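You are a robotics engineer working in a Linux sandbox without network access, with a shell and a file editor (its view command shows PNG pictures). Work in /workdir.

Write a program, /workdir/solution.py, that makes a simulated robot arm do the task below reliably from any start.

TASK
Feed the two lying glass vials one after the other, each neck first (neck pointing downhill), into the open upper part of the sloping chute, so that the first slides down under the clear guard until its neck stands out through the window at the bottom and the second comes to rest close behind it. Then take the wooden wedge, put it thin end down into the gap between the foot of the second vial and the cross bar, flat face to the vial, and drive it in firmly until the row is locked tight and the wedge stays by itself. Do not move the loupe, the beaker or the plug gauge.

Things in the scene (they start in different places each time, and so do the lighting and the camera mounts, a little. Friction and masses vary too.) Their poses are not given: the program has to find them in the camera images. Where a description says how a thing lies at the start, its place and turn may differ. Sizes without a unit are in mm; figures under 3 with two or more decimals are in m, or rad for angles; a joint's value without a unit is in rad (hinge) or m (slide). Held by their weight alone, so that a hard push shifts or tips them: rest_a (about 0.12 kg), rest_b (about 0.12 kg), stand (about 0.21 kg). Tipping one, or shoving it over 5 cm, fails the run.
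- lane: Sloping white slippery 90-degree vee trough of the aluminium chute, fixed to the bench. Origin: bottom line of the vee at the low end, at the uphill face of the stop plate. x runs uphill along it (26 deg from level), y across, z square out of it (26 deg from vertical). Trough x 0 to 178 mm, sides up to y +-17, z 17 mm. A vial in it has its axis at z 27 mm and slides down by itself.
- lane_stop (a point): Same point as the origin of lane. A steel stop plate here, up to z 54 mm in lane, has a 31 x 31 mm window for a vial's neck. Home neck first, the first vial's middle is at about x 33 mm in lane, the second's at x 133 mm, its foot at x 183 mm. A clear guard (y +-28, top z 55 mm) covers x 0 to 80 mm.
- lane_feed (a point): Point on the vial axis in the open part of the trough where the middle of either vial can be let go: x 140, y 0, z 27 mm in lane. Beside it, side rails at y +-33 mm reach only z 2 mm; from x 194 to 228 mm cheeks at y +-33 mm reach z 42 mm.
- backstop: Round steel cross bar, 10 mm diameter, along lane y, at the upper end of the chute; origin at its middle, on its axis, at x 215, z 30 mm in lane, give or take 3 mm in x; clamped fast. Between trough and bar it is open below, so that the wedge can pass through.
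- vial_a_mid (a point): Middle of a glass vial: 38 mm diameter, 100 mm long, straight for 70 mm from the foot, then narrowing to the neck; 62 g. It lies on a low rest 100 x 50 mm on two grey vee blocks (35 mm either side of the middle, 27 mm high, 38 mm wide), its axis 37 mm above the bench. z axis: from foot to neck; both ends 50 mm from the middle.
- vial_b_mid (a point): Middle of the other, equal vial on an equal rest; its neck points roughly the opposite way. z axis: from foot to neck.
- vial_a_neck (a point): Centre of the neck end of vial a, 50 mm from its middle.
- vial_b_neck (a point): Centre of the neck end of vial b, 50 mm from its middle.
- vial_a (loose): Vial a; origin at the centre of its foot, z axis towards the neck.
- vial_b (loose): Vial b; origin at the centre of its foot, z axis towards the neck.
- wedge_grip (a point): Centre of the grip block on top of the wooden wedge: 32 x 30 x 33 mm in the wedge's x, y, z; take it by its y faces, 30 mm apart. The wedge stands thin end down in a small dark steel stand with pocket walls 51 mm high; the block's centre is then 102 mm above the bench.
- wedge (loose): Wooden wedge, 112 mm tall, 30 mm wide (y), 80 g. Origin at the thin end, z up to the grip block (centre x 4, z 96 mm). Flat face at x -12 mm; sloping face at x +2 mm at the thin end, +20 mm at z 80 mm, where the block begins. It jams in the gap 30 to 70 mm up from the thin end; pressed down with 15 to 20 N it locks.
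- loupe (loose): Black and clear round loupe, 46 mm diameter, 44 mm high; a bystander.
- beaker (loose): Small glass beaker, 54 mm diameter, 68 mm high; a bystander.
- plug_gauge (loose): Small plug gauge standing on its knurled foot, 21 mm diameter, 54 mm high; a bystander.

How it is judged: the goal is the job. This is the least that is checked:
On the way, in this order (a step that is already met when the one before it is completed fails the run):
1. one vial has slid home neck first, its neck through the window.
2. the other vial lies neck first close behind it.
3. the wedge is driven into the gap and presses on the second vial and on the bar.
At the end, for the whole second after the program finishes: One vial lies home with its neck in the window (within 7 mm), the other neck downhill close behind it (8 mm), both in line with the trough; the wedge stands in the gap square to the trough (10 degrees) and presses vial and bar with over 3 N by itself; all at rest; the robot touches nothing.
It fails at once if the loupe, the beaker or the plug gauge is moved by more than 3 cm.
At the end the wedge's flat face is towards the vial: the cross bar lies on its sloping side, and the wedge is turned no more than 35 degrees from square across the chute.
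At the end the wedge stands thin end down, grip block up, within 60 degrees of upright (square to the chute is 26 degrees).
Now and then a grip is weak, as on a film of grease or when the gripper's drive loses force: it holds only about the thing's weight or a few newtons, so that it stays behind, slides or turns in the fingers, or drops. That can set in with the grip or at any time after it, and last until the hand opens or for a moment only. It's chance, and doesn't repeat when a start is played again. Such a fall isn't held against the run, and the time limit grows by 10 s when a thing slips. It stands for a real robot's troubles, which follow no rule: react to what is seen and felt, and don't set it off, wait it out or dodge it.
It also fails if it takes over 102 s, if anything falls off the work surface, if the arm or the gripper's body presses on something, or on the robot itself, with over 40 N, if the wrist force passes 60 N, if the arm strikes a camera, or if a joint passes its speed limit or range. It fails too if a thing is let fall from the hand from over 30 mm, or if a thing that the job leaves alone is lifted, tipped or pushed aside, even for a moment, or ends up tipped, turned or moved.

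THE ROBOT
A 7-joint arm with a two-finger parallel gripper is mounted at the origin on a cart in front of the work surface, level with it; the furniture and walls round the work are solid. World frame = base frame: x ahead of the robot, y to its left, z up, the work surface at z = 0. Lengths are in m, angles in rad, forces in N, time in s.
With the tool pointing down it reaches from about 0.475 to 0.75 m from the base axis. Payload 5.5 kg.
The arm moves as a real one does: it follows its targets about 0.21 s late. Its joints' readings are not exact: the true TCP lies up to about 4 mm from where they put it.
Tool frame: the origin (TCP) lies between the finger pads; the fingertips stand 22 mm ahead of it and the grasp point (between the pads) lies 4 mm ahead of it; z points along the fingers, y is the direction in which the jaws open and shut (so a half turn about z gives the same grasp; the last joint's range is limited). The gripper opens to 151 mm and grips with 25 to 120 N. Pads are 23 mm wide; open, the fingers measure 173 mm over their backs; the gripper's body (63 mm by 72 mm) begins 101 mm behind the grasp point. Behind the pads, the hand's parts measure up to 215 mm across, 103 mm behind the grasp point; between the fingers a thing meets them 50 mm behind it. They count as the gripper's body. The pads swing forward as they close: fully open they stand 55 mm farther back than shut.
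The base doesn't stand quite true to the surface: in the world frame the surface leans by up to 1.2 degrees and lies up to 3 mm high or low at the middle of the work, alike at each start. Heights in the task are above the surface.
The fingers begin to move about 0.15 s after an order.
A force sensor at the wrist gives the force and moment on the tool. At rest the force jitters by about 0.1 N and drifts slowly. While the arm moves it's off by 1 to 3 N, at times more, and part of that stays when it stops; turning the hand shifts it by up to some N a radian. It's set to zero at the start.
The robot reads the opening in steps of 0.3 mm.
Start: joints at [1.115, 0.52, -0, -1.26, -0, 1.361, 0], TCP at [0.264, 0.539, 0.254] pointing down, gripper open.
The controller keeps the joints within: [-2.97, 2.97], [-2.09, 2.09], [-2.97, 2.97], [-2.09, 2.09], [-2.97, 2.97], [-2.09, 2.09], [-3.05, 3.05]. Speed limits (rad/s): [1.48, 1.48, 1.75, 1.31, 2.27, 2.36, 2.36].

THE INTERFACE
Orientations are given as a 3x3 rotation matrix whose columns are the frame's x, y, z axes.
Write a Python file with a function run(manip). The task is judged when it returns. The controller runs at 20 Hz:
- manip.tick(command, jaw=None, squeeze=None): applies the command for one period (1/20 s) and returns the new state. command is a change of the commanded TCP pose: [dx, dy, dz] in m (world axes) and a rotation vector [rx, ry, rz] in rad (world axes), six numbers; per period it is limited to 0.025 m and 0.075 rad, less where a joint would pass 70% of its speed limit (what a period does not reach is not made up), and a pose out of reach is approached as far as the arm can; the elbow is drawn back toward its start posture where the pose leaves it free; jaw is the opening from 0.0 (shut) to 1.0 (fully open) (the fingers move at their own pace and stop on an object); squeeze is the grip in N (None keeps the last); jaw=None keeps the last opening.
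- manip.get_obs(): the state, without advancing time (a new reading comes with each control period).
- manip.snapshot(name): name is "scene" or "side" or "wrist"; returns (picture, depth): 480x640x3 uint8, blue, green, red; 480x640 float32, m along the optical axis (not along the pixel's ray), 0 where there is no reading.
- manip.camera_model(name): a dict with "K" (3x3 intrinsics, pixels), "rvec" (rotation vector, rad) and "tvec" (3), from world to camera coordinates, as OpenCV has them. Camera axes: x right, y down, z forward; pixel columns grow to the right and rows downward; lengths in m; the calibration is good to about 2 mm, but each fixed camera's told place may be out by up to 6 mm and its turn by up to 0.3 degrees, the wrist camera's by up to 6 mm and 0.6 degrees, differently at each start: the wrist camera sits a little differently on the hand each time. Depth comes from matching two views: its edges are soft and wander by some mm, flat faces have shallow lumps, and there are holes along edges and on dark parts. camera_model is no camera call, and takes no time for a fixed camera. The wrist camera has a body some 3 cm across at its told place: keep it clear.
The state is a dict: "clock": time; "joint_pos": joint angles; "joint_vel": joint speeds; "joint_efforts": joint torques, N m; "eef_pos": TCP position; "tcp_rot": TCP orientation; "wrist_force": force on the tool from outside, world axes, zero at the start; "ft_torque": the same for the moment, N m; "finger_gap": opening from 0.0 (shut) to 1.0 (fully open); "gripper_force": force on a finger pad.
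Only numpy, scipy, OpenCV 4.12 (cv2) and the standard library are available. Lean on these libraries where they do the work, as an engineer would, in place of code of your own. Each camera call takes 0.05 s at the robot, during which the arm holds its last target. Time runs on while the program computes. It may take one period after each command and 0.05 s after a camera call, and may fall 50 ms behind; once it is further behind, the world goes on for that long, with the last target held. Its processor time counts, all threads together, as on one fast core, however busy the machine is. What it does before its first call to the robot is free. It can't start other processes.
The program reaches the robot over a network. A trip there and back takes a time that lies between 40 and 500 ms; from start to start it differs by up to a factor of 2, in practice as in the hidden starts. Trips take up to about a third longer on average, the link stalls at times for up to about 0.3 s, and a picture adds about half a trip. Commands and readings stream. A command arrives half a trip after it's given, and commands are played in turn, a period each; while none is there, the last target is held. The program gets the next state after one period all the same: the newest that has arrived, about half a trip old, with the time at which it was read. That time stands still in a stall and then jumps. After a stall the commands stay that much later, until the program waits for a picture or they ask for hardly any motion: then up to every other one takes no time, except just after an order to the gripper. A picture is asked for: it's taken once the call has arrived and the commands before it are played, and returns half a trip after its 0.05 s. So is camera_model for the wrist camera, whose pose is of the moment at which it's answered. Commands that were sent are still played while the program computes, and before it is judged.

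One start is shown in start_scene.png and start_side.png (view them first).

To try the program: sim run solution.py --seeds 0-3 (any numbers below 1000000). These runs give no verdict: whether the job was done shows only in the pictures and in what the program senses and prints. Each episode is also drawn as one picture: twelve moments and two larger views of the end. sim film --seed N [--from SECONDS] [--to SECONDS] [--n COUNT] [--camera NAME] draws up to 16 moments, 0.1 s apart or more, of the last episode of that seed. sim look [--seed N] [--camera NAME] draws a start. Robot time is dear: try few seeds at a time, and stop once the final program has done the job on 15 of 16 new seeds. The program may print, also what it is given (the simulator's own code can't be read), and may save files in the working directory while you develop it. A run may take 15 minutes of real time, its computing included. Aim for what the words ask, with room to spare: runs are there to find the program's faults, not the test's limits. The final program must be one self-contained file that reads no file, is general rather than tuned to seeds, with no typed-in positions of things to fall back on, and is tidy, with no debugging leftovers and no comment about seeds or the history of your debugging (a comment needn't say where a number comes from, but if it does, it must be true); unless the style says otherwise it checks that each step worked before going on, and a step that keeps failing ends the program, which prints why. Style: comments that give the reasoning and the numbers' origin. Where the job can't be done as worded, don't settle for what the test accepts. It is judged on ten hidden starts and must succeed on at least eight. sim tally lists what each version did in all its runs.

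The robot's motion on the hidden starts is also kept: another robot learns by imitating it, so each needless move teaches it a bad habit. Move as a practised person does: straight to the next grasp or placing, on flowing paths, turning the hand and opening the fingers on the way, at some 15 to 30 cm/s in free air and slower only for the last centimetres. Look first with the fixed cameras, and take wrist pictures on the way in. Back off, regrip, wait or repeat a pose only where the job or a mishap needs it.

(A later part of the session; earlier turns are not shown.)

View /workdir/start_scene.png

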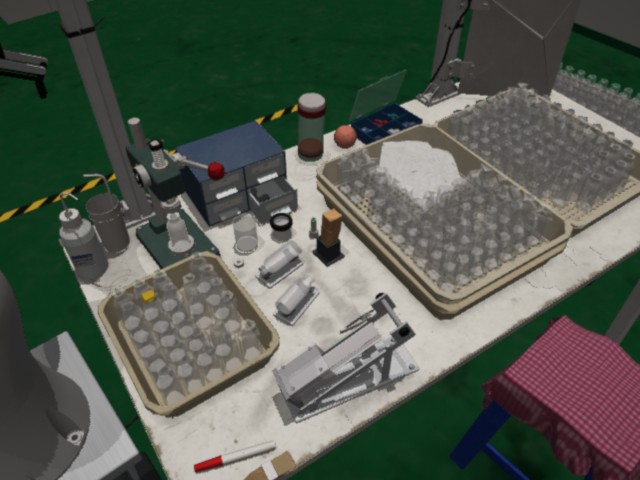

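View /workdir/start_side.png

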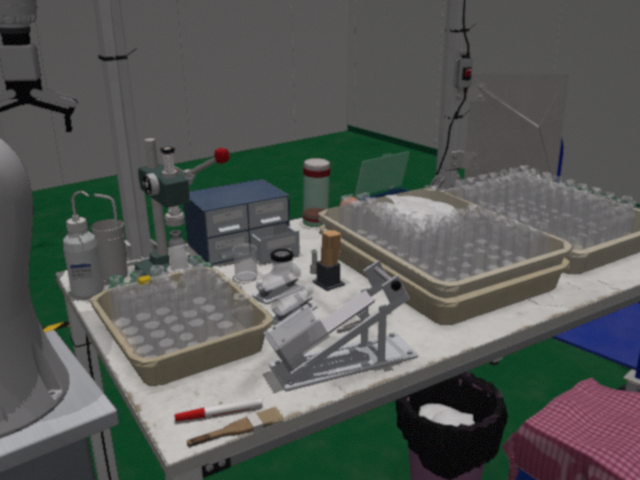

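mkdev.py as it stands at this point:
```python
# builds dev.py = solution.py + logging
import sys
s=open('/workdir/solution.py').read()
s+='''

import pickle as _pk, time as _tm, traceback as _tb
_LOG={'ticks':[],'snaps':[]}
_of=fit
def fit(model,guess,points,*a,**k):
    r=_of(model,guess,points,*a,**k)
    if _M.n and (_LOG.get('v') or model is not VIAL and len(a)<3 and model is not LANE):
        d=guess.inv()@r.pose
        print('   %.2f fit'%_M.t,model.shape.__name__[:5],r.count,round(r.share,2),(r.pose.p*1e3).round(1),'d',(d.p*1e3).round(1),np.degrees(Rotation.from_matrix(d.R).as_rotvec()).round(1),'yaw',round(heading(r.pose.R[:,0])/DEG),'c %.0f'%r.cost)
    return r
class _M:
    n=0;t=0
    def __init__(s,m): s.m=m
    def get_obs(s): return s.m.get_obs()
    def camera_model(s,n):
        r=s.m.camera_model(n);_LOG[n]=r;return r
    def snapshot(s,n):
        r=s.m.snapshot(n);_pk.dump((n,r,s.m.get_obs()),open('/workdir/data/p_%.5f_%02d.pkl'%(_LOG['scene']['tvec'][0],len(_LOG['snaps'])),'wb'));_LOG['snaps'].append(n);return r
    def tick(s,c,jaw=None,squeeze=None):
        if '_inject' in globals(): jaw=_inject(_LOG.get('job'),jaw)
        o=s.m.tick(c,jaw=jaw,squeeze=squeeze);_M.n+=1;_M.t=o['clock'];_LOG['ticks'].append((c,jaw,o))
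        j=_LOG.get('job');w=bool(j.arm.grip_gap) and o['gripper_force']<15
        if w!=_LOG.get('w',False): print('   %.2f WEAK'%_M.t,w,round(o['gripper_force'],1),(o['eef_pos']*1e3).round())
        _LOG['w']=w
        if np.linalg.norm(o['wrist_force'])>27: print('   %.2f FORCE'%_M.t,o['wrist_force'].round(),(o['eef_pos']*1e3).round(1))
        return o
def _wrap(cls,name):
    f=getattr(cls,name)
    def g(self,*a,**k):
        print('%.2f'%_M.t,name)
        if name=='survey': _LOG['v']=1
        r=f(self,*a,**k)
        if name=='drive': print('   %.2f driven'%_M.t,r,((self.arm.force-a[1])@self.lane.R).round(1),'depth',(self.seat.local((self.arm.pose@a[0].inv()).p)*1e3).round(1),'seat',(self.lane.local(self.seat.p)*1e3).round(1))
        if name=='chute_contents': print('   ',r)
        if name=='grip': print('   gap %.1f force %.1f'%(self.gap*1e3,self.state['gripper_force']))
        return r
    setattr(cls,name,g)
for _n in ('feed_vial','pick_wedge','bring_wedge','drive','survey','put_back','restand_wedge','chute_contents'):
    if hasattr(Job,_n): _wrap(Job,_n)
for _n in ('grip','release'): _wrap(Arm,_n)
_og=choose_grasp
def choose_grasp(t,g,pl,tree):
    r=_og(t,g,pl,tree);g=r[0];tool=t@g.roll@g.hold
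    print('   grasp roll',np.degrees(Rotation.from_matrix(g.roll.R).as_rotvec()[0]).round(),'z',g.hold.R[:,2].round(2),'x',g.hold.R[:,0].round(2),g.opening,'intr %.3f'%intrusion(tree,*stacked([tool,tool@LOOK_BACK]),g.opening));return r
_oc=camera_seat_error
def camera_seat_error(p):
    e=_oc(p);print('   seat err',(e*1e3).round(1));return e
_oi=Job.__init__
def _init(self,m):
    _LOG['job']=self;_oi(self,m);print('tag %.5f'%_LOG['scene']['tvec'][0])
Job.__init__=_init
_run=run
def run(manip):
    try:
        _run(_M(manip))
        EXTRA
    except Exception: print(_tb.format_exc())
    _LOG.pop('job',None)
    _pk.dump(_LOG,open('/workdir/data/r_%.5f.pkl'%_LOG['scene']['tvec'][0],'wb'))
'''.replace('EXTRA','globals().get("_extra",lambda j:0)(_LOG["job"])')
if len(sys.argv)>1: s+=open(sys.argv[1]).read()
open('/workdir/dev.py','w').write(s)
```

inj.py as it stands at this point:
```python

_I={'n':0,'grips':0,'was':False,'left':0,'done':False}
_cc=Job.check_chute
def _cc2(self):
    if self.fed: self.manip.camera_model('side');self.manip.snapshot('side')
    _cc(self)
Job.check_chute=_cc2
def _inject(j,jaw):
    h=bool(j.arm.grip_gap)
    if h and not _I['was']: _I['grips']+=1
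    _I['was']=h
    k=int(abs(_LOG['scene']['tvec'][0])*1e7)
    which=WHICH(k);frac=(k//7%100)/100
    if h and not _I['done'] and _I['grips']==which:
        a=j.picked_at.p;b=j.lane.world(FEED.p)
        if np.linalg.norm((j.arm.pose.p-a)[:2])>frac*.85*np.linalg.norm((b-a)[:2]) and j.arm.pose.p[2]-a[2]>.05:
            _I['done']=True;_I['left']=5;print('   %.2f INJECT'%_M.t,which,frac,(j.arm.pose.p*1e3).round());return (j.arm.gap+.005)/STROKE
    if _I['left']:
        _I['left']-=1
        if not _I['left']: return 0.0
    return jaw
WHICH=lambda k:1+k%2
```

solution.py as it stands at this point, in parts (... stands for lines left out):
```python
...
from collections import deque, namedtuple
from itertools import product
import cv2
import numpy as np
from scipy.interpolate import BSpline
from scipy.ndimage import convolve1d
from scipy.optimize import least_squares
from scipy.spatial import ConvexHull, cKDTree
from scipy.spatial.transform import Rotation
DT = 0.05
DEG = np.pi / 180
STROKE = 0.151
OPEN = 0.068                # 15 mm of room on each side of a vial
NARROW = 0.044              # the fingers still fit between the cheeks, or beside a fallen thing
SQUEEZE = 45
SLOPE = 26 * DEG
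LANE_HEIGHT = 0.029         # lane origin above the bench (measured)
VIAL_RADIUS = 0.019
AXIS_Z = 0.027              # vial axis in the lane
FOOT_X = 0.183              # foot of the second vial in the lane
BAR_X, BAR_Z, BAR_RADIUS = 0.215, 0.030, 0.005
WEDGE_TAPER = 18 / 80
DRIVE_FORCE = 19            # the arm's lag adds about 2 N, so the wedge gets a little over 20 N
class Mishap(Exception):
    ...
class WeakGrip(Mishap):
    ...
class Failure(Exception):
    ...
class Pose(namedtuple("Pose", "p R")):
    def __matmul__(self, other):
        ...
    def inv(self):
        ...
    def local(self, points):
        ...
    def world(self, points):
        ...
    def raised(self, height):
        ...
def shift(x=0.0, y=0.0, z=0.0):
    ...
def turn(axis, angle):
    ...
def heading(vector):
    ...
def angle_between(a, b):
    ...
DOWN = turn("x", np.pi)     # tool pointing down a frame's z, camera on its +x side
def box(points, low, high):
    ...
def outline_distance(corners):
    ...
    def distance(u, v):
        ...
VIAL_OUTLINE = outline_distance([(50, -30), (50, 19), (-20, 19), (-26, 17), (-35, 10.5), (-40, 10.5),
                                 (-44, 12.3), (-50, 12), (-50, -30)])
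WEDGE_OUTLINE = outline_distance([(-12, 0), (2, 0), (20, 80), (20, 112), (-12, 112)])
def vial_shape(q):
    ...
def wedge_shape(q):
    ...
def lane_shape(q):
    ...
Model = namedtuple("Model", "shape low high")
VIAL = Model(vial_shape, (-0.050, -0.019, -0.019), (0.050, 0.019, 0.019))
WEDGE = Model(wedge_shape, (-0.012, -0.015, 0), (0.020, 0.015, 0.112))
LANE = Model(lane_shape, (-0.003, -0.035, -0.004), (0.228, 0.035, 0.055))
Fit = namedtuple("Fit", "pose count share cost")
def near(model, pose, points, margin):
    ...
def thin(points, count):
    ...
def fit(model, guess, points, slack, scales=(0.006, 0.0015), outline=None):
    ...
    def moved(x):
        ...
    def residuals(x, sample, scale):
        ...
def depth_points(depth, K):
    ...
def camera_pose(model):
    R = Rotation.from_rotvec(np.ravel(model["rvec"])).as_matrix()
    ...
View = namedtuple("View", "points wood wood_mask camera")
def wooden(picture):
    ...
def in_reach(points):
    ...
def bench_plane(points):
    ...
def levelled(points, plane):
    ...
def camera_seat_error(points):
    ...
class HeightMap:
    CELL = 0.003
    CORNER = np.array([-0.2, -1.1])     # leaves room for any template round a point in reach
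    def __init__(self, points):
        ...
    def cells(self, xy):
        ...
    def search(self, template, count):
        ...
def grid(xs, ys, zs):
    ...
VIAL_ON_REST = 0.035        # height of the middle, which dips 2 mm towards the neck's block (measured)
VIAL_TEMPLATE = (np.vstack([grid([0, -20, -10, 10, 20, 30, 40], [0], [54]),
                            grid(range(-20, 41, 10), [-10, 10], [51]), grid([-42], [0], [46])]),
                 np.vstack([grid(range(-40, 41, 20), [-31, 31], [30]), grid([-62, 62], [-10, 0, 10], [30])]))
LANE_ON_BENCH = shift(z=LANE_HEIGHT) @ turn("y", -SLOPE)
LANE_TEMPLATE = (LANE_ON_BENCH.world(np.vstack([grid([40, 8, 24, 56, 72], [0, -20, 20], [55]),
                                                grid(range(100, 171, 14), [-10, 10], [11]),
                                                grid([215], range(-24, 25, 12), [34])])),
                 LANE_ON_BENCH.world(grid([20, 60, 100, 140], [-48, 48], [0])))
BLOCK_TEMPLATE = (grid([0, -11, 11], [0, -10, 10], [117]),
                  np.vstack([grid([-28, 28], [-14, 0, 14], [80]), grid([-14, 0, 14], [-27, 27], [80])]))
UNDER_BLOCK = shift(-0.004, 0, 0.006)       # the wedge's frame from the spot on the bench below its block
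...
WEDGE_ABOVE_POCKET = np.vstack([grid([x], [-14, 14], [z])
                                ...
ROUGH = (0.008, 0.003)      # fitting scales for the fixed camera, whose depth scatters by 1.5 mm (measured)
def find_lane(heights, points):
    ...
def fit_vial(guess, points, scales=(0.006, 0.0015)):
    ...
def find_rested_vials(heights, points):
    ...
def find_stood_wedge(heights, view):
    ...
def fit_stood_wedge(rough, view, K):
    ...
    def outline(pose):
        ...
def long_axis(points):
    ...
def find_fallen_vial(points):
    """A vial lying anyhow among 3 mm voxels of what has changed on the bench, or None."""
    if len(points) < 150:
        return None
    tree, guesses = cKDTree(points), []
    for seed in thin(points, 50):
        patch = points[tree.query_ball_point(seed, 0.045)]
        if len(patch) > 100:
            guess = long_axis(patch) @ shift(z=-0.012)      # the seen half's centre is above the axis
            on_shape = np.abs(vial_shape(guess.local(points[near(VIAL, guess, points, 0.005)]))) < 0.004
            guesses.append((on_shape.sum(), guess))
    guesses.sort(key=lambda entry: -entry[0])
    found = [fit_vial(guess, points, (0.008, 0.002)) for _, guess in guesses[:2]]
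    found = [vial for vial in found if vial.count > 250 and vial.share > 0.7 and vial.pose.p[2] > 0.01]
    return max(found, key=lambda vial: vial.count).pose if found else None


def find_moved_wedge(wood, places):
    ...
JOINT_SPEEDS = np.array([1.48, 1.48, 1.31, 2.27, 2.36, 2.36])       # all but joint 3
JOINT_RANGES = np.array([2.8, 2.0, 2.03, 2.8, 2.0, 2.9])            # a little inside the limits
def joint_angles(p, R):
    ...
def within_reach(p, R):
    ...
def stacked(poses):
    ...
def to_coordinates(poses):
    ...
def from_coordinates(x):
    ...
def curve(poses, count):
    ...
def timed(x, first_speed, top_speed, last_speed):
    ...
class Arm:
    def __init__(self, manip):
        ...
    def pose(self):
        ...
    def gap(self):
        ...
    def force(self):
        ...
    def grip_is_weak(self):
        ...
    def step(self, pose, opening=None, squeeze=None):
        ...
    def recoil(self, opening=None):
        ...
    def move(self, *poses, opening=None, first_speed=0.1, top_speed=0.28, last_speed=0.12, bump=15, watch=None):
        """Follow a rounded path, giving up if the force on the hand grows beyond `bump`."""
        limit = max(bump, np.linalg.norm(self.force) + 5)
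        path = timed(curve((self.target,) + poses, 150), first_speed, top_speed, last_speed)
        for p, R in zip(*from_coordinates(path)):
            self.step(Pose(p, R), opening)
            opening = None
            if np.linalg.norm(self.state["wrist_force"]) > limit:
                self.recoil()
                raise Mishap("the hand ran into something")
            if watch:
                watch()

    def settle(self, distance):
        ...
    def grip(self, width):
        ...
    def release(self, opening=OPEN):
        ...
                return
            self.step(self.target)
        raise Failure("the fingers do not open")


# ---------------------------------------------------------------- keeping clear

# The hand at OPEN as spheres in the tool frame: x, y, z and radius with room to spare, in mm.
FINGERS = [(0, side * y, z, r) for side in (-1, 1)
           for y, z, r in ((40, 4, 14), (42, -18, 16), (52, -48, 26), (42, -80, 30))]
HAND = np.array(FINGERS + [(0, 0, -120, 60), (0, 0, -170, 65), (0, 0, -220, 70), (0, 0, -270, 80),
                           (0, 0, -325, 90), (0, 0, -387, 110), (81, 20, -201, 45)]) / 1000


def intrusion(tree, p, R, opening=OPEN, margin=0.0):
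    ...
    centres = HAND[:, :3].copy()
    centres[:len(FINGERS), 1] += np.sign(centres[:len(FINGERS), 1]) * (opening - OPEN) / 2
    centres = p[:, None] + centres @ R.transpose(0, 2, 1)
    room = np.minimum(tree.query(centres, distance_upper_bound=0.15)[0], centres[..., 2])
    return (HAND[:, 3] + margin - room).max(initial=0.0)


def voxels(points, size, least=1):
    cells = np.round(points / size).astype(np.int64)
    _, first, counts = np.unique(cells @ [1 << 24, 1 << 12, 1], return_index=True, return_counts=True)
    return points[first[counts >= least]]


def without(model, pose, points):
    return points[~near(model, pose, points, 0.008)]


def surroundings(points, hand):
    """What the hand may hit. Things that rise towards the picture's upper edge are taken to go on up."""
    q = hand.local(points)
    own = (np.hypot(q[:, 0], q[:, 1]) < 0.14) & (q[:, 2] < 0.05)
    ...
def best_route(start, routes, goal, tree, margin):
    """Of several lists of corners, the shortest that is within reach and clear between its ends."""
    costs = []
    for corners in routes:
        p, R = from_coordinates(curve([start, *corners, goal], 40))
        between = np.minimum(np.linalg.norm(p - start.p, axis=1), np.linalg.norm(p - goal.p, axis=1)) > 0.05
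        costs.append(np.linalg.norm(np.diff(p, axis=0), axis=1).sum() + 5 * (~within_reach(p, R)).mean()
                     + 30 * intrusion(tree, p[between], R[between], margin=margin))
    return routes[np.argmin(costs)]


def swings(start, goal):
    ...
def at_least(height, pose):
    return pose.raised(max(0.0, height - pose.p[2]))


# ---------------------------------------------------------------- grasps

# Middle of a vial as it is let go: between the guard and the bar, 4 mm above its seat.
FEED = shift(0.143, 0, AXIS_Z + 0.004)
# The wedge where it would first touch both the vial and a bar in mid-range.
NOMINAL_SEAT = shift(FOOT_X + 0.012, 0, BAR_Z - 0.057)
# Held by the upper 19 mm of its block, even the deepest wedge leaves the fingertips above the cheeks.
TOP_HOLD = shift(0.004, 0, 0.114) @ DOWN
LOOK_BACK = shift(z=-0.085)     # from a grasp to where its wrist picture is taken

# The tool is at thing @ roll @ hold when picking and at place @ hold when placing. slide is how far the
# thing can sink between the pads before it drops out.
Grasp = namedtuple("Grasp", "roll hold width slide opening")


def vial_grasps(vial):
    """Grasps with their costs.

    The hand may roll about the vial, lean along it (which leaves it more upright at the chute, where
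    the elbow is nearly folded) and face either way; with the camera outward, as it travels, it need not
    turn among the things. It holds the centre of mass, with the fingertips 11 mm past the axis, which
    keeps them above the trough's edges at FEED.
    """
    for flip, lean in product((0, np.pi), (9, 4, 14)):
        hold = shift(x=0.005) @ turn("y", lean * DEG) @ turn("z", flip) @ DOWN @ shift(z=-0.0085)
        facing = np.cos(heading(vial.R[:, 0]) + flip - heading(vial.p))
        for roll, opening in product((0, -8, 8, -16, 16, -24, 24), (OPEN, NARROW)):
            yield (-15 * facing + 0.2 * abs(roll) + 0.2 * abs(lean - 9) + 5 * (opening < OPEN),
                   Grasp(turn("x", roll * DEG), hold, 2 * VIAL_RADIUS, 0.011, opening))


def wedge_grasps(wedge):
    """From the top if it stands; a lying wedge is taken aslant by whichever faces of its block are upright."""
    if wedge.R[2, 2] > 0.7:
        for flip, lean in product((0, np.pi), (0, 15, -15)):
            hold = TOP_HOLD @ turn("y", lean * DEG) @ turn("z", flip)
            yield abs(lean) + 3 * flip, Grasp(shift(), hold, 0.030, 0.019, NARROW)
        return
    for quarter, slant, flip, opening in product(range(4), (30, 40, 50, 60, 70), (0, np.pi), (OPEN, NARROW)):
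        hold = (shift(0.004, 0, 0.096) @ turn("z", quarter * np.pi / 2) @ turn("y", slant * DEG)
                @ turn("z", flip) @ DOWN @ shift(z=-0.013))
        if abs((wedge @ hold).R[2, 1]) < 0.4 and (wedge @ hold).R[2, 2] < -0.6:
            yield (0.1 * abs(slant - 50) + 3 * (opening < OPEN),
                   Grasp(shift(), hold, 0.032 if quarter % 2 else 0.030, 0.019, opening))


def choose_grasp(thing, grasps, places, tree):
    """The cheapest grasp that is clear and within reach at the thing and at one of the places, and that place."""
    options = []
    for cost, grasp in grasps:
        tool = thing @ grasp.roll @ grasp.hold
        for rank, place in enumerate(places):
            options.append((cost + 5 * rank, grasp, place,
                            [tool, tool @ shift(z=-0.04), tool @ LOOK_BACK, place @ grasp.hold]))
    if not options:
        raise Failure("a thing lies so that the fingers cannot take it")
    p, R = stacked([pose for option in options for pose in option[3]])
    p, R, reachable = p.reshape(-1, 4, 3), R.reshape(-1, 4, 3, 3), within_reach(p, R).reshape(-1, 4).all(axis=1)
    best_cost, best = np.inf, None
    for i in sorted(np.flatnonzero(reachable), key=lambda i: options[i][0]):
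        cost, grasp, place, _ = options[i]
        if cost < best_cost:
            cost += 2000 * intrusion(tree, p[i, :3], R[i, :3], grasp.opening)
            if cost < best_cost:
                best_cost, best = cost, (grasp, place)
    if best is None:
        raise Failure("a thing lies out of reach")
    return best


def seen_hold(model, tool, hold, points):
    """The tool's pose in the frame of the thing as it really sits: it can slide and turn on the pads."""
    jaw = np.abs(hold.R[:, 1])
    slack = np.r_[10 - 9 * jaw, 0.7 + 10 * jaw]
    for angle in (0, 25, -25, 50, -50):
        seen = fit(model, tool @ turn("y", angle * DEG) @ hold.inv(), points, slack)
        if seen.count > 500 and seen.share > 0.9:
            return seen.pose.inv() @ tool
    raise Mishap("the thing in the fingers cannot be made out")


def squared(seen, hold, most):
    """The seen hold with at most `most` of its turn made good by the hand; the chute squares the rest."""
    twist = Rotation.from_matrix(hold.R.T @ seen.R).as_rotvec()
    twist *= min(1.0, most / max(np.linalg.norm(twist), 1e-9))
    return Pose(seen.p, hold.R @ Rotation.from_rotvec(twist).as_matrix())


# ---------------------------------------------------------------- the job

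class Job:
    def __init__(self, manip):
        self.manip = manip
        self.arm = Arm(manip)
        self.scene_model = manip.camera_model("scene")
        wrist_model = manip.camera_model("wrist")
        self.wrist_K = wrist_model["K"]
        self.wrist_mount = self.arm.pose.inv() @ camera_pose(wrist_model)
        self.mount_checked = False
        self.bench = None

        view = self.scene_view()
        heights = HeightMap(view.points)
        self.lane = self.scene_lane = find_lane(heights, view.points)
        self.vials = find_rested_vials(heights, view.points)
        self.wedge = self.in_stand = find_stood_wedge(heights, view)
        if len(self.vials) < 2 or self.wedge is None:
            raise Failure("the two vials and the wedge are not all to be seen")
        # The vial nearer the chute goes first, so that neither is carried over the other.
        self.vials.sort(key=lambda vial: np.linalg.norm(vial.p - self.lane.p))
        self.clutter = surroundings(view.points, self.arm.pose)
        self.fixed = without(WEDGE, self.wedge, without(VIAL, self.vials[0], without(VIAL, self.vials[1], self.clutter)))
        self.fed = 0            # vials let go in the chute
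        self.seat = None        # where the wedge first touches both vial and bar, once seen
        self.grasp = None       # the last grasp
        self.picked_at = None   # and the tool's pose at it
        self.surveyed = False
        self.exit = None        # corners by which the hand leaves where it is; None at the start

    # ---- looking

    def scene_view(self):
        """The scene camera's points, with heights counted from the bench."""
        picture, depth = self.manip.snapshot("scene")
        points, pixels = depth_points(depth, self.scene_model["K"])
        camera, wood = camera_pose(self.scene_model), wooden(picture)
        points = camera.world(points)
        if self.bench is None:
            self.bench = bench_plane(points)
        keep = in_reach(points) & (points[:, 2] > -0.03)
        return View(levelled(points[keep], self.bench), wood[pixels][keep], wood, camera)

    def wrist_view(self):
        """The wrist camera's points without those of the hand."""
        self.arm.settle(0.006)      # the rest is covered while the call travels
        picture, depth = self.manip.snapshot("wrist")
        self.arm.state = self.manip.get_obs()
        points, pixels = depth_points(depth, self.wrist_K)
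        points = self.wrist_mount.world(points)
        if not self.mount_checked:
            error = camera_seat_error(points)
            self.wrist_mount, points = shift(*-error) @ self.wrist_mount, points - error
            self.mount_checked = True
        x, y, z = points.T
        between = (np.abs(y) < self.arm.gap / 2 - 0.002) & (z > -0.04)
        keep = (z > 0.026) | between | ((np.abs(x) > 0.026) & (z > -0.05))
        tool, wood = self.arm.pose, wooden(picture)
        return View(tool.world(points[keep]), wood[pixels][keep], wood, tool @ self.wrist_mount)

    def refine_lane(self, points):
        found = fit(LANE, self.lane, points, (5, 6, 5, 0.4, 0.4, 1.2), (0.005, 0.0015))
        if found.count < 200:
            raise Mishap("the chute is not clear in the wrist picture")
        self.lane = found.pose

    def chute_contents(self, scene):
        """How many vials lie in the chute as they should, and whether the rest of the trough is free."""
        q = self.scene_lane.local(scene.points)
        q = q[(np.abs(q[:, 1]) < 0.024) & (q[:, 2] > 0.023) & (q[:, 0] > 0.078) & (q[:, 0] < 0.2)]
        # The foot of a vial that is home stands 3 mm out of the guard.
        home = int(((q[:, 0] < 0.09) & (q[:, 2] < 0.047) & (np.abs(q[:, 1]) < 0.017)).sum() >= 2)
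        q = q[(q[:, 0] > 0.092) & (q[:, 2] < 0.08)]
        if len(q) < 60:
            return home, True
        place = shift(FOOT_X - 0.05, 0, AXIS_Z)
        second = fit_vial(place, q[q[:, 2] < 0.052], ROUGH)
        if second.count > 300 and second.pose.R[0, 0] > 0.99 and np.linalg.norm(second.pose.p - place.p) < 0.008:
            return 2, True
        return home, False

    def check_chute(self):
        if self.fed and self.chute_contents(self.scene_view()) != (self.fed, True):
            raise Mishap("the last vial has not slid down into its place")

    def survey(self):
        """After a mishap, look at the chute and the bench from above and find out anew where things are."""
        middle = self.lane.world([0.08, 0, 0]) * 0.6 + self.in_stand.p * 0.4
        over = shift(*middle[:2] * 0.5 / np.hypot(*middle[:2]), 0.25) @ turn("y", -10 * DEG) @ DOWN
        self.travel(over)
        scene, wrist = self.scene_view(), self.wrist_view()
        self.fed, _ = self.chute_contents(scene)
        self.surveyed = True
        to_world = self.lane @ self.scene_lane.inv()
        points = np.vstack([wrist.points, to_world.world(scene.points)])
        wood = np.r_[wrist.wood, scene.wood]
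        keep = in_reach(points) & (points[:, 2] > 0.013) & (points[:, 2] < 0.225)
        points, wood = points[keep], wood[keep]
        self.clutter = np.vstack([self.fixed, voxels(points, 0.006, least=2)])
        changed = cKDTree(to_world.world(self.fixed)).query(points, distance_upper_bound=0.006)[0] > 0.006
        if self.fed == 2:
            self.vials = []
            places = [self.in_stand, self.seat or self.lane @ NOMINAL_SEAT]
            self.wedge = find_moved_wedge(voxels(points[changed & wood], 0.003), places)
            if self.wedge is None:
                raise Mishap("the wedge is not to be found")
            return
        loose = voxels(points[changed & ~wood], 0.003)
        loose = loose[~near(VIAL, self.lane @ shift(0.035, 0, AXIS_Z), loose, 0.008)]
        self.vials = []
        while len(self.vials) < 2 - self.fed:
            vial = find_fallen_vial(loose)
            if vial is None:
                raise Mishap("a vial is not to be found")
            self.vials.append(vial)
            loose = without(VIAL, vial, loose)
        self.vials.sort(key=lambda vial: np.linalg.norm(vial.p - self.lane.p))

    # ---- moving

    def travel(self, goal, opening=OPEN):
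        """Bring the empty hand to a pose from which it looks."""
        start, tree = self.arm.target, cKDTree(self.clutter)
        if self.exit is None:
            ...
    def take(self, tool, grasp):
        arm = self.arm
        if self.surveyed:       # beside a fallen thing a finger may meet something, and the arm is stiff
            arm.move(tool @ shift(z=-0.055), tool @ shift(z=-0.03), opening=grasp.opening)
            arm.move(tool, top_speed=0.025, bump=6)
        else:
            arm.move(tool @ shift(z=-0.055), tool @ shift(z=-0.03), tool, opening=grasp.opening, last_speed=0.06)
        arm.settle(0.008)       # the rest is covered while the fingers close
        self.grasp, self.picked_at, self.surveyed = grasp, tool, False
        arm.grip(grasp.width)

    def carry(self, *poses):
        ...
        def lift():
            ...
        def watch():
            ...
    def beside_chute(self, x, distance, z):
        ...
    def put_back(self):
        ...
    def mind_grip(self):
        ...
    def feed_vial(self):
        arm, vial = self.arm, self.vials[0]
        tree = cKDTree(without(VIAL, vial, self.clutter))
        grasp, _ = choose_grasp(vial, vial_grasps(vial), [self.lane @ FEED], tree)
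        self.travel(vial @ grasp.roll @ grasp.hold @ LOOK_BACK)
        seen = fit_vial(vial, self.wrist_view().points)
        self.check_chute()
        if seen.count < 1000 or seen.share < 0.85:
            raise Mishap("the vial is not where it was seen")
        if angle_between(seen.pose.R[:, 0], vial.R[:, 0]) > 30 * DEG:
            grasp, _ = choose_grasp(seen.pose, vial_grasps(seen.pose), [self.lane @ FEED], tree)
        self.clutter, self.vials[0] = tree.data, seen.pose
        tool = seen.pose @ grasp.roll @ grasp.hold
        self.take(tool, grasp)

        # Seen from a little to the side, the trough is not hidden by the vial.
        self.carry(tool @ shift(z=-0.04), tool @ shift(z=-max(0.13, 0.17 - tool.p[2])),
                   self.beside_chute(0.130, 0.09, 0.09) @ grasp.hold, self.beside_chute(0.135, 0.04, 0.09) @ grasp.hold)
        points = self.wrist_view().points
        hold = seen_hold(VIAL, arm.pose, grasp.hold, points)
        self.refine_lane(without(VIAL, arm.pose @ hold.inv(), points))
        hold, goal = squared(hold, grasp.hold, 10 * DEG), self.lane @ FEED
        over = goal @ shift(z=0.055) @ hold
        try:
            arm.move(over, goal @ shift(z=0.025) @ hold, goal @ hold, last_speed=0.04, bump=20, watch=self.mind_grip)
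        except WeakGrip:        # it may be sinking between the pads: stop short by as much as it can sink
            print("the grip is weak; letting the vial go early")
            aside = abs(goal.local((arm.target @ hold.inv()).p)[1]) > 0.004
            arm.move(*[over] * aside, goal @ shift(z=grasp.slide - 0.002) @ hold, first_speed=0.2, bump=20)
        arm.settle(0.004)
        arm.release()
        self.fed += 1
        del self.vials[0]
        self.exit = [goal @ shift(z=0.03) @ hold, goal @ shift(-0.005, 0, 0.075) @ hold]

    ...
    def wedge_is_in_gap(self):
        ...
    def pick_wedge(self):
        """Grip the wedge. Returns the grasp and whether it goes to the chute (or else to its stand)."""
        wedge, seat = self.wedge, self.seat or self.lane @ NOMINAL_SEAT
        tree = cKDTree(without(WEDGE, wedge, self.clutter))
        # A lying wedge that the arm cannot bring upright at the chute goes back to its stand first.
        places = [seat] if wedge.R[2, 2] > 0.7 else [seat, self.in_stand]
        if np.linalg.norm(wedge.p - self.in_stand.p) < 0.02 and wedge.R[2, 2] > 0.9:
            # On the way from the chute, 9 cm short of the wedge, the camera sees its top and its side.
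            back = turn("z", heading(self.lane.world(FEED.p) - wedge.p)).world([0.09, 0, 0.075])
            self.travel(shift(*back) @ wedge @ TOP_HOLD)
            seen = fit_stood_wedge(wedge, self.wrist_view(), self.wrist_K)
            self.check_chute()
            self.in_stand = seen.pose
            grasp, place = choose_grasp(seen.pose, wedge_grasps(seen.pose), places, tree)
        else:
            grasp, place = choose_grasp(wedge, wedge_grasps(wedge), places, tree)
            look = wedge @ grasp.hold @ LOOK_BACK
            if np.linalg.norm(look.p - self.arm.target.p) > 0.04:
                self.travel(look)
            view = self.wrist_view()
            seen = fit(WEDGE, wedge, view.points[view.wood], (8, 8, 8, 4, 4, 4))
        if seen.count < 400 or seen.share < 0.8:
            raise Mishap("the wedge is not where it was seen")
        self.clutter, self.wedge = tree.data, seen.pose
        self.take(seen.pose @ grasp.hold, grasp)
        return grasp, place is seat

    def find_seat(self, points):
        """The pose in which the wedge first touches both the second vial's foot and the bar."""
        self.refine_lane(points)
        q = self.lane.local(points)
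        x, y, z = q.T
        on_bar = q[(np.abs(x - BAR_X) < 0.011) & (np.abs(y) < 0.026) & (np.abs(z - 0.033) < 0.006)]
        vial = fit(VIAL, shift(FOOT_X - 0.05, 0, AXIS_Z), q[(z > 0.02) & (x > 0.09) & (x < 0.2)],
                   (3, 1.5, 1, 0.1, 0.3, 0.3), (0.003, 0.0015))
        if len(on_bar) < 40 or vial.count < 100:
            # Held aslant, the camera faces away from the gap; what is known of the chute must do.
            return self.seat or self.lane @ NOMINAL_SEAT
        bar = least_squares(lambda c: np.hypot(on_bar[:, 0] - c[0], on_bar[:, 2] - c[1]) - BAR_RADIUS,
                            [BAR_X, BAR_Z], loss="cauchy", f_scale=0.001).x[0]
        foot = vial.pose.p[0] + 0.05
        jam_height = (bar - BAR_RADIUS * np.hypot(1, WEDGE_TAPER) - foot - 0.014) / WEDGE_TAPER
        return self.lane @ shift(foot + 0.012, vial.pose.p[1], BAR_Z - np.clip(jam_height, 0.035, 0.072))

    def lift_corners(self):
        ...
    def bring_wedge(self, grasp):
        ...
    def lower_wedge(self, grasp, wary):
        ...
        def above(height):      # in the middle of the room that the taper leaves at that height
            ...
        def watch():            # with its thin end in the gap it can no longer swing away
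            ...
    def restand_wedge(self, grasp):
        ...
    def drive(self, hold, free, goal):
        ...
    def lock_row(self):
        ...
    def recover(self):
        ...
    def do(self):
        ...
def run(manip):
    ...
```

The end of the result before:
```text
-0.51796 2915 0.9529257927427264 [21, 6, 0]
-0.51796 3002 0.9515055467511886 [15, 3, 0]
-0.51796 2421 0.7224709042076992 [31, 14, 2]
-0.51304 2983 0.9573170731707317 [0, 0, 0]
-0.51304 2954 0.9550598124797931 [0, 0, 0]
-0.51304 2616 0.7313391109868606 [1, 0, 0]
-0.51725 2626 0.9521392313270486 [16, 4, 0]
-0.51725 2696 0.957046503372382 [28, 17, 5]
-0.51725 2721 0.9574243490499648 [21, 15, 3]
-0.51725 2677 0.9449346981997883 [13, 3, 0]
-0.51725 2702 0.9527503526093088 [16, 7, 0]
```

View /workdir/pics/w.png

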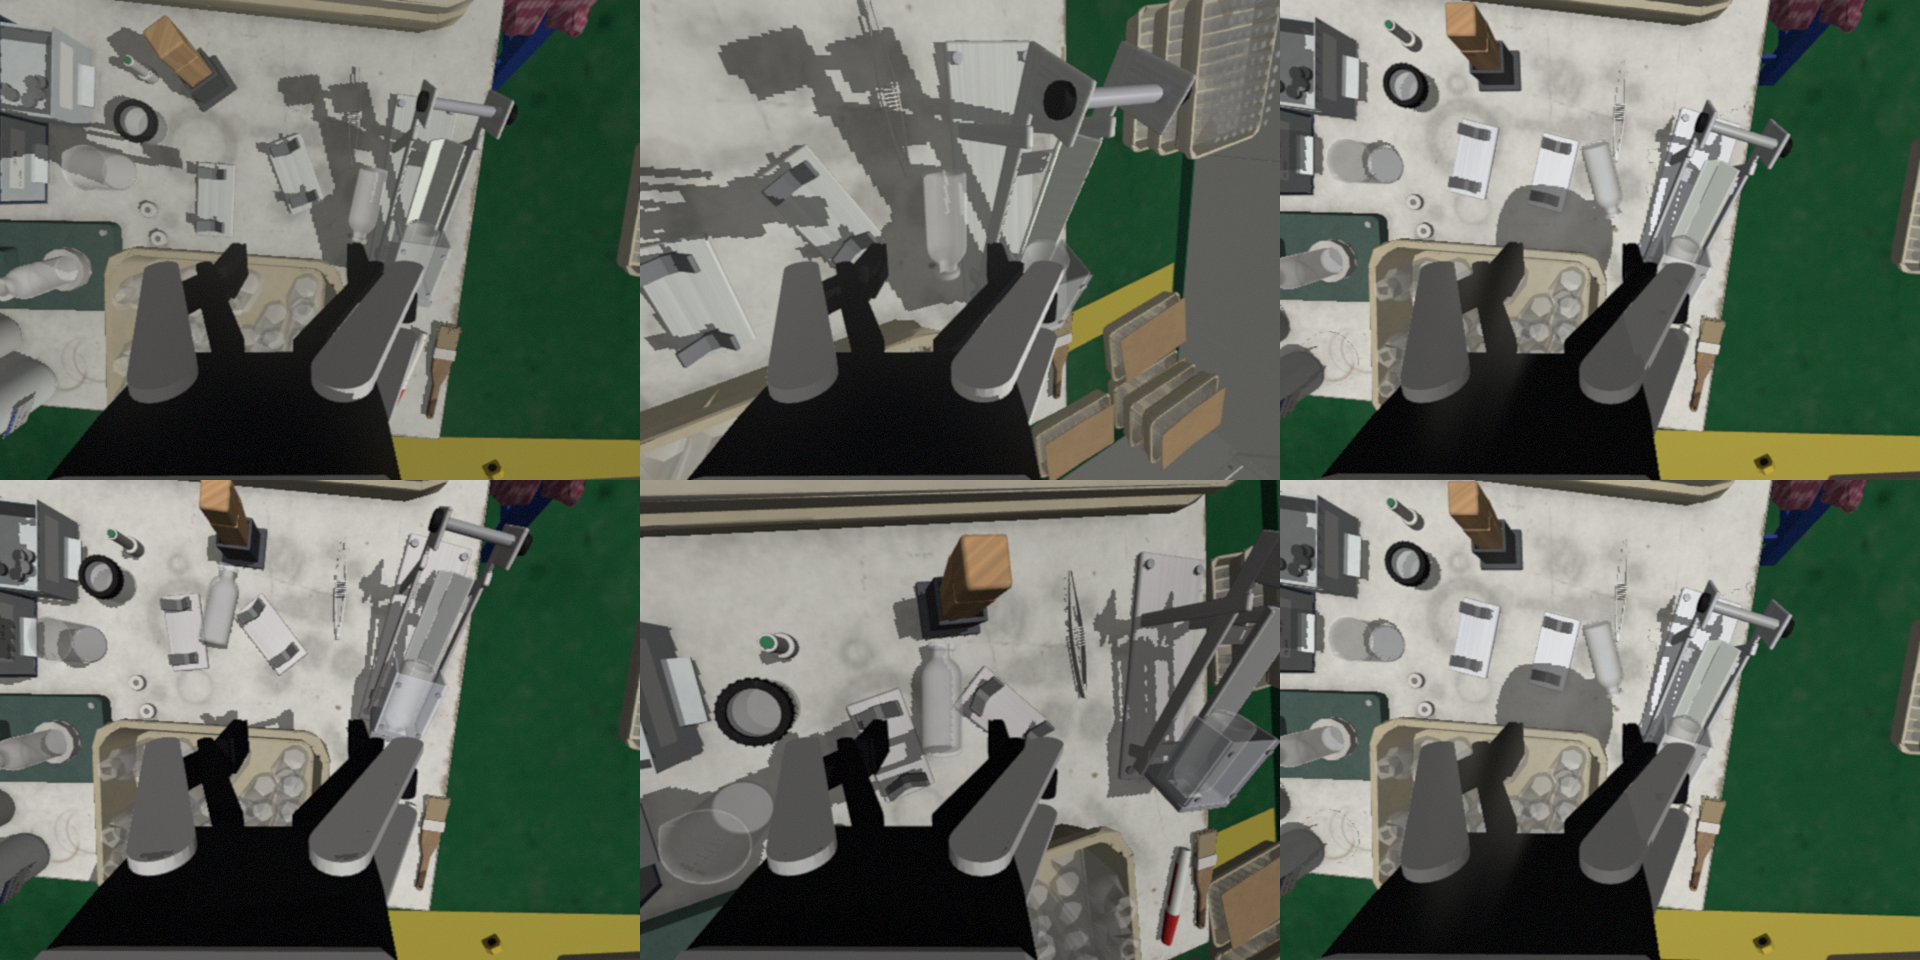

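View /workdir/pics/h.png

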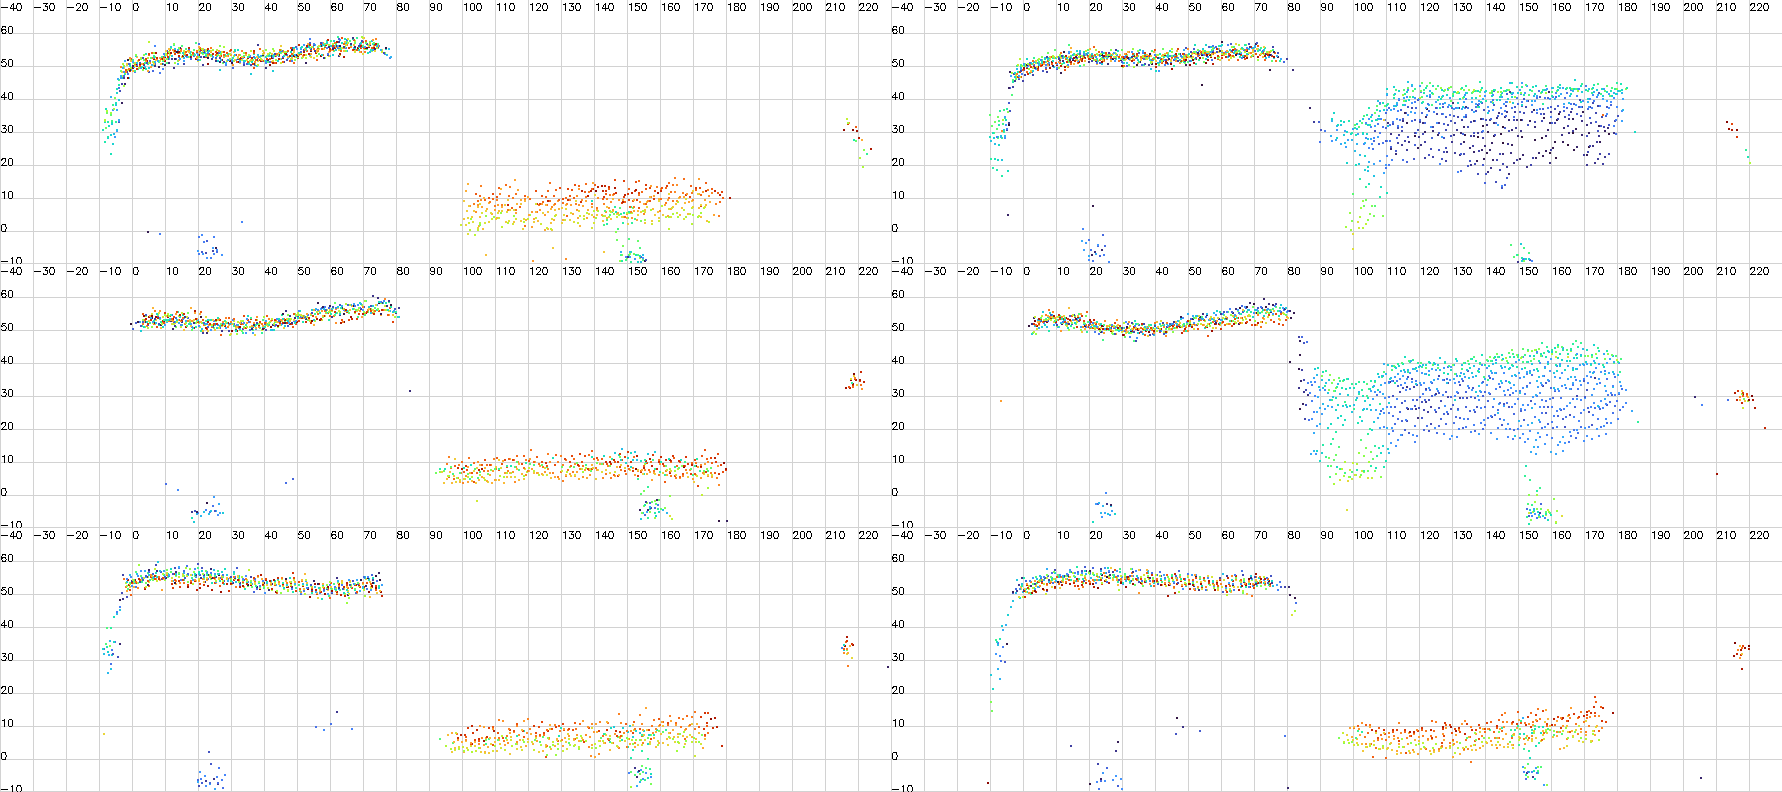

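```bash
cd /workdir; python3 - <<'E'
s=open('solution.py').read()
def rep(a,b):
    global s
    assert s.count(a)==1,(s.count(a),a)
    s=s.replace(a,b)
a=s.index("# The hand at OPEN as spheres");b=s.index("def voxels")
s=s[:a]+'''# The hand as spheres in the tool frame: x, y, z and radius with room to spare, in mm. The last of BODY is
# the camera.
BODY = np.array([(0, 0, -120, 60), (0, 0, -170, 65), (0, 0, -220, 70), (0, 0, -270, 80), (0, 0, -325, 90),
                 (0, 0, -387, 110), (81, 20, -201, 45)]) / 1000
HAND = np.vstack([BODY, np.array([(0, side * y, z, r) for side in (-1, 1) for y, z, r in
                                  ((40, 4, 16), (42, -18, 18), (52, -48, 28), (42, -80, 30))]) / 1000])
# Pad, pad holder, inner and outer link (measured): half width, reach outside the opening, start behind the tip.
FINGER_PARTS = np.array([(12, 8, 0), (13, 13, 15), (13, 21, 42), (23, 34, 58)]) / 1000


def intrusion(spheres, tree, p, R, margin=0.0):
    """How deep the seen surroundings reach into the spheres at the worst of the poses."""
    centres = p[:, None] + spheres[:, :3] @ R.transpose(0, 2, 1)
    return (spheres[:, 3] + margin - tree.query(centres, distance_upper_bound=0.15)[0]).max(initial=0.0)


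def finger_room(points, tool, grasp):
    """Least distance from the points to the space that the fingers sweep as they come down and close."""
    x, y, z = tool.local(points).T
    room = np.inf
    for gap in (grasp.opening, grasp.width):
        tip = 0.022 - 0.08 + np.sqrt(0.08 ** 2 - (gap / 2) ** 2)        # 80 mm links give the stated swing
        for half, reach, behind in FINGER_PARTS:
            outside = np.maximum(np.maximum(np.abs(x) - half, np.abs(y) - gap / 2 - reach), z - tip + behind)
            room = outside.min(initial=room)
    return room


'''+s[b:]
rep('''def without(model, pose, points):
    return points[~near(model, pose, points, 0.008)]
''','''def without(model, pose, points, margin=0.01):
    own = near(model, pose, points, margin)
    own[own] = model.shape(pose.local(points[own])) < margin
    return points[~own]
''')
rep("intrusion(tree, p[between], R[between], margin=margin)","intrusion(HAND, tree, p[between], R[between], margin)")
a=s.index("def choose_grasp");b=s.index("def seen_hold")
s=s[:a]+'''def choose_grasp(thing, grasps, places, clutter):
    """The cheapest grasp that is clear and within reach at the thing and at one of the places.

    Returns it, that place, and the room that the fingers have.
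    """
    options = []
    for cost, grasp in grasps:
        tool = thing @ grasp.roll @ grasp.hold
        for rank, place in enumerate(places):
            options.append((cost + 5 * rank, grasp, place, [tool, tool @ LOOK_BACK, place @ grasp.hold]))
    if not options:
        raise Failure("a thing lies so that the fingers cannot take it")
    p, R = stacked([pose for option in options for pose in option[3]])
    reachable = within_reach(p, R).reshape(-1, 3).all(axis=1)
    tree = cKDTree(clutter)
    close = clutter[tree.query_ball_point(p[0], 0.13)]
    best_cost, best = np.inf, None
    for i in sorted(np.flatnonzero(reachable), key=lambda i: options[i][0]):
        cost, grasp, place, poses = options[i]
        if cost < best_cost:
            room = finger_room(close, poses[0], grasp)
            cost += 8000 * max(0, 0.005 - room) + 1000 * intrusion(BODY, tree, *stacked(poses[:2]))
            if cost < best_cost:
                best_cost, best = cost, (grasp, place, room)
    if best is None:
        raise Failure("a thing lies out of reach")
    return best


'''+s[b:]
a=s.index("def vial_grasps");b=s.index("def wedge_grasps")
s=s[:a]+'''def vial_grasps(vial, fallen):
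    """Grasps with their costs.

    The hand may roll about the vial, lean along it (which leaves it more upright at the chute, where
    the elbow is nearly folded) and face either way; with the camera outward, as it travels, it need not
    turn among the things. It holds the centre of mass, with the fingertips 11 mm past the axis, which
    keeps them above the trough's edges at FEED. A fallen vial may need a narrower or shallower grasp, or
    one nearer an end.
    """
    ways = product((0, 0.014, -0.014), (0, 0.004), (OPEN, NARROW)) if fallen else [(0, 0, OPEN)]
    rolls = [(roll, turn("x", roll * DEG)) for roll in (0, -8, 8, -16, 16, -24, 24)]
    for flip, lean, (along, up, opening) in product((0, np.pi), (9, 4, 14), ways):
        hold = shift(x=0.005 + along) @ turn("y", lean * DEG) @ turn("z", flip) @ DOWN @ shift(z=-0.0085 - up)
        facing = np.cos(heading(vial.R[:, 0]) + flip - heading(vial.p))
        cost = -15 * facing + 0.2 * abs(lean - 9) + 300 * abs(along) + 1000 * up + 3 * (opening < OPEN)
        for roll, rolled in rolls:
            yield cost + 0.2 * abs(roll), Grasp(rolled, hold, 2 * VIAL_RADIUS, 0.011 - up, opening)


'''+s[b:]
rep('''            guesses.append((on_shape.sum(), guess))
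    guesses.sort(key=lambda entry: -entry[0])
    found = [fit_vial(guess, points, (0.008, 0.002)) for _, guess in guesses[:2]]
''','''            guesses.append((on_shape.sum() * (guess.p[2] > 0.009), guess))
    best = []
    for _, guess in sorted(guesses, key=lambda entry: -entry[0]):
        if len(best) < 4 and all(np.linalg.norm(guess.p - other.p) > 0.03 for other in best):
            best.append(guess)
    found = [fit_vial(guess, points, (0.008, 0.002)) for guess in best]
''')
rep('''                self.recoil()
                raise Mishap("the hand ran''','''                self.recoil()
                self.settle(0.001)
                raise Mishap("the hand ran''')
a=s.index("    def chute_contents");b=s.index("    # ---- moving")
s=s[:a]+'''    def open_trough(self, scene):
        """What the scene camera shows in the open part of the trough: "free", "second vial" or "blocked"."""
        q = self.scene_lane.local(scene.points)
        q = q[(np.abs(q[:, 1]) < 0.024) & (q[:, 2] > 0.023) & (q[:, 2] < 0.08) & (q[:, 0] > 0.092) & (q[:, 0] < 0.2)]
        if len(q) < 60:
            return "free"
        second = fit_vial(SECOND_PLACE, q[q[:, 2] < 0.052], ROUGH)
        in_place = second.pose.R[0, 0] > 0.99 and np.linalg.norm(second.pose.p - SECOND_PLACE.p) < 0.01
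        return "second vial" if second.count > 300 and in_place else "blocked"

    def check_chute(self):
        """The first vial must have gone under the guard; where the second rests shows that both are home."""
        if self.fed and self.open_trough(self.scene_view()) != ("free", "second vial")[self.fed - 1]:
            raise Mishap("the last vial has not slid down into its place")

    def survey(self):
        """After a mishap, look at the chute and the bench from above and find out anew where things are."""
        middle = self.lane.world([0.08, 0, 0]) * 0.6 + self.in_stand.p * 0.4
        self.travel(shift(*middle[:2] * 0.5 / np.hypot(*middle[:2]), 0.25) @ turn("y", -10 * DEG) @ DOWN)
        scene, wrist = self.scene_view(), self.wrist_view()
        self.surveyed = True
        # The foot of a vial that is home stands just out of the guard, where the wrist camera sees it.
        q = self.lane.local(wrist.points)
        home = ((np.abs(q[:, 0] - 0.083) < 0.008) & (np.hypot(q[:, 1], q[:, 2] - 0.032) < 0.014)).sum() > 30
        self.fed = 2 if self.open_trough(scene) == "second vial" else min(max(self.fed, int(home)), 1)

        to_world = self.lane @ self.scene_lane.inv()
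        fixed, plane = to_world.world(self.fixed), bench_plane(wrist.points)
        fresh = wrist.points[in_reach(wrist.points) & (levelled(wrist.points, plane)[:, 2] > 0.004)]
        bench = grid(range(300, 800, 6), range(-450, 300, 6), [0])
        self.clutter = np.vstack([fixed, voxels(fresh, 0.004, least=2), levelled(bench, -plane)])

        points, wood = np.vstack([wrist.points, to_world.world(scene.points)]), np.r_[wrist.wood, scene.wood]
        keep = in_reach(points) & (points[:, 2] > 0.01) & (points[:, 2] < 0.225)
        points, wood = points[keep], wood[keep]
        changed = cKDTree(fixed).query(points, distance_upper_bound=0.006)[0] > 0.006
        loose = without(VIAL, self.lane @ SECOND_PLACE @ shift(x=-0.1), voxels(points[changed & ~wood], 0.003))
        self.vials = []
        while len(self.vials) < 2 - self.fed:
            vial = find_fallen_vial(loose)
            if vial is None:
                raise Mishap("a vial is not to be found")
            self.vials.append(vial)
            loose = without(VIAL, vial, loose)
        self.vials.sort(key=lambda vial: np.linalg.norm(vial.p - self.lane.p))
        if self.fed == 2:
            places = [self.in_stand, self.seat or self.lane @ NOMINAL_SEAT]
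            wedge = find_moved_wedge(voxels(points[changed & wood], 0.003), places)
            if wedge is None:
                raise Mishap("the wedge is not to be found")
            self.wedge = wedge

    def plan(self, model, thing, grasps, places):
        """Choose a grasp and a place. The wrist camera's survey is sharp enough to rule a grasp out."""
        clutter = without(model, thing, self.clutter, 0.005 if self.surveyed else 0.012)
        grasp, place, room = choose_grasp(thing, grasps, places, clutter)
        if self.surveyed and room < -0.001:
            raise Mishap("there is no room for the fingers where it lies")
        return grasp, place

'''+s[b:]
rep('''        if self.surveyed:       # beside a fallen thing a finger may meet something, and the arm is stiff
            arm.move(tool @ shift(z=-0.055), tool @ shift(z=-0.03), opening=grasp.opening)
            arm.move(tool, top_speed=0.025, bump=6)
        else:
            arm.move(tool @ shift(z=-0.055), tool @ shift(z=-0.03), tool, opening=grasp.opening, last_speed=0.06)
''','''        arm.move(tool @ shift(z=-0.055), tool @ shift(z=-0.03), tool, opening=grasp.opening,
                 last_speed=0.02 if self.surveyed else 0.06)
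''')
rep("self.grasp, self.picked_at, self.surveyed = grasp, tool, False","self.grasp, self.picked_at = grasp, tool")
a=s.index("        tree = cKDTree(without(VIAL");b=s.index("        tool = seen.pose @ grasp.roll")
s=s[:a]+'''        grasp, _ = self.plan(VIAL, vial, vial_grasps(vial, self.surveyed), [self.lane @ FEED])
        self.travel(vial @ grasp.roll @ grasp.hold @ LOOK_BACK, grasp.opening)
        seen = fit_vial(vial, self.wrist_view().points)
        self.check_chute()
        if seen.count < 1000 or seen.share < 0.85:
            raise Mishap("the vial is not where it was seen")
        self.clutter, self.vials[0] = without(VIAL, vial, self.clutter), seen.pose
        if angle_between(seen.pose.R[:, 0], vial.R[:, 0]) > 30 * DEG:
            grasp, _ = self.plan(VIAL, seen.pose, vial_grasps(seen.pose, self.surveyed), [self.lane @ FEED])
'''+s[b:]
a=s.index("        tree = cKDTree(without(WEDGE");b=s.index("    def find_seat")
s=s[:a]+'''        if np.linalg.norm(wedge.p - self.in_stand.p) < 0.02 and wedge.R[2, 2] > 0.9:
            # On the way from the chute, 9 cm short of the wedge, the camera sees its top and its side.
            back = turn("z", heading(self.lane.world(FEED.p) - wedge.p)).world([0.09, 0, 0.075])
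            self.travel(shift(*back) @ wedge @ TOP_HOLD)
            seen = fit_stood_wedge(wedge, self.wrist_view(), self.wrist_K)
            self.check_chute()
            self.clutter, self.in_stand = without(WEDGE, wedge, self.clutter, 0.02), seen.pose
            grasp, place = self.plan(WEDGE, seen.pose, wedge_grasps(seen.pose), [seat])
        else:
            # A lying wedge that the arm cannot bring upright at the chute goes back to its stand first.
            grasp, place = ((TOP_GRASP, seat) if self.wedge_is_in_gap()
                            else self.plan(WEDGE, wedge, wedge_grasps(wedge), [seat, self.in_stand]))
            look = wedge @ grasp.hold @ LOOK_BACK
            if np.linalg.norm(look.p - self.arm.target.p) > 0.04:
                self.travel(look, grasp.opening)
            view = self.wrist_view()
            seen = fit(WEDGE, wedge, view.points[view.wood], (8, 8, 8, 4, 4, 4))
            self.clutter = without(WEDGE, wedge, self.clutter)
        if seen.count < 400 or seen.share < 0.8:
            raise Mishap("the wedge is not where it was seen")
        self.wedge = seen.pose
        self.take(seen.pose @ grasp.hold, grasp)
        return grasp, place is seat

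'''+s[b:]
rep('''"roll hold width slide opening")
''','''"roll hold width slide opening")
TOP_GRASP = Grasp(shift(), TOP_HOLD, 0.030, 0.019, NARROW)
''')
rep('''            hold = TOP_HOLD @ turn("y", lean * DEG) @ turn("z", flip)
            yield abs(lean) + 3 * flip, Grasp(shift(), hold, 0.030, 0.019, NARROW)''','''            yield abs(lean) + 3 * flip, TOP_GRASP._replace(hold=TOP_HOLD @ turn("y", lean * DEG) @ turn("z", flip))''')
rep("# The wedge where it would first","SECOND_PLACE = shift(FOOT_X - 0.05, 0, AXIS_Z)\n# The wedge where it would first")
rep("fit(VIAL, shift(FOOT_X - 0.05, 0, AXIS_Z), q[","fit(VIAL, SECOND_PLACE, q[")
rep('''        self.fixed = without(WEDGE, self.wedge, without(VIAL, self.vials[0], without(VIAL, self.vials[1], self.clutter)))
''','''        self.fixed = without(WEDGE, self.wedge, self.clutter, 0.015)
        for vial in self.vials:
            self.fixed = without(VIAL, vial, self.fixed, 0.015)
''')
rep("        self.surveyed = False\n","        self.surveyed = False   # whether things were found anew after a mishap\n")
open('solution.py','w').write(s)
s=open('mkdev.py').read()
s=s.replace("'intr %.3f'%intrusion(tree,*stacked([tool,tool@LOOK_BACK]),g.opening))","'room %.3f'%r[2],(g.hold.p*1e3).round(),'body %.3f'%intrusion(BODY,cKDTree(tree),*stacked([tool,tool@LOOK_BACK])))").replace("chute_contents","open_trough")
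open('mkdev.py','w').write(s)
s=open('inj.py').read();a=s.index('_cc=');b=s.index('def _inject');open('inj.py','w').write(s[:a]+s[b:])
E
rm data/p_*; python3 mkdev.py inj.py; time sim run dev.py --seeds 20-21 | grep -v 'release\|open_trough\|seat err'; sed -i 's/^WHICH=.*/WHICH=lambda k:3/' inj.py;  python3 mkdev.py inj.py;  sim run dev.py --seeds 22-25 | grep -v 'release\|open_trough\|seat err'
```

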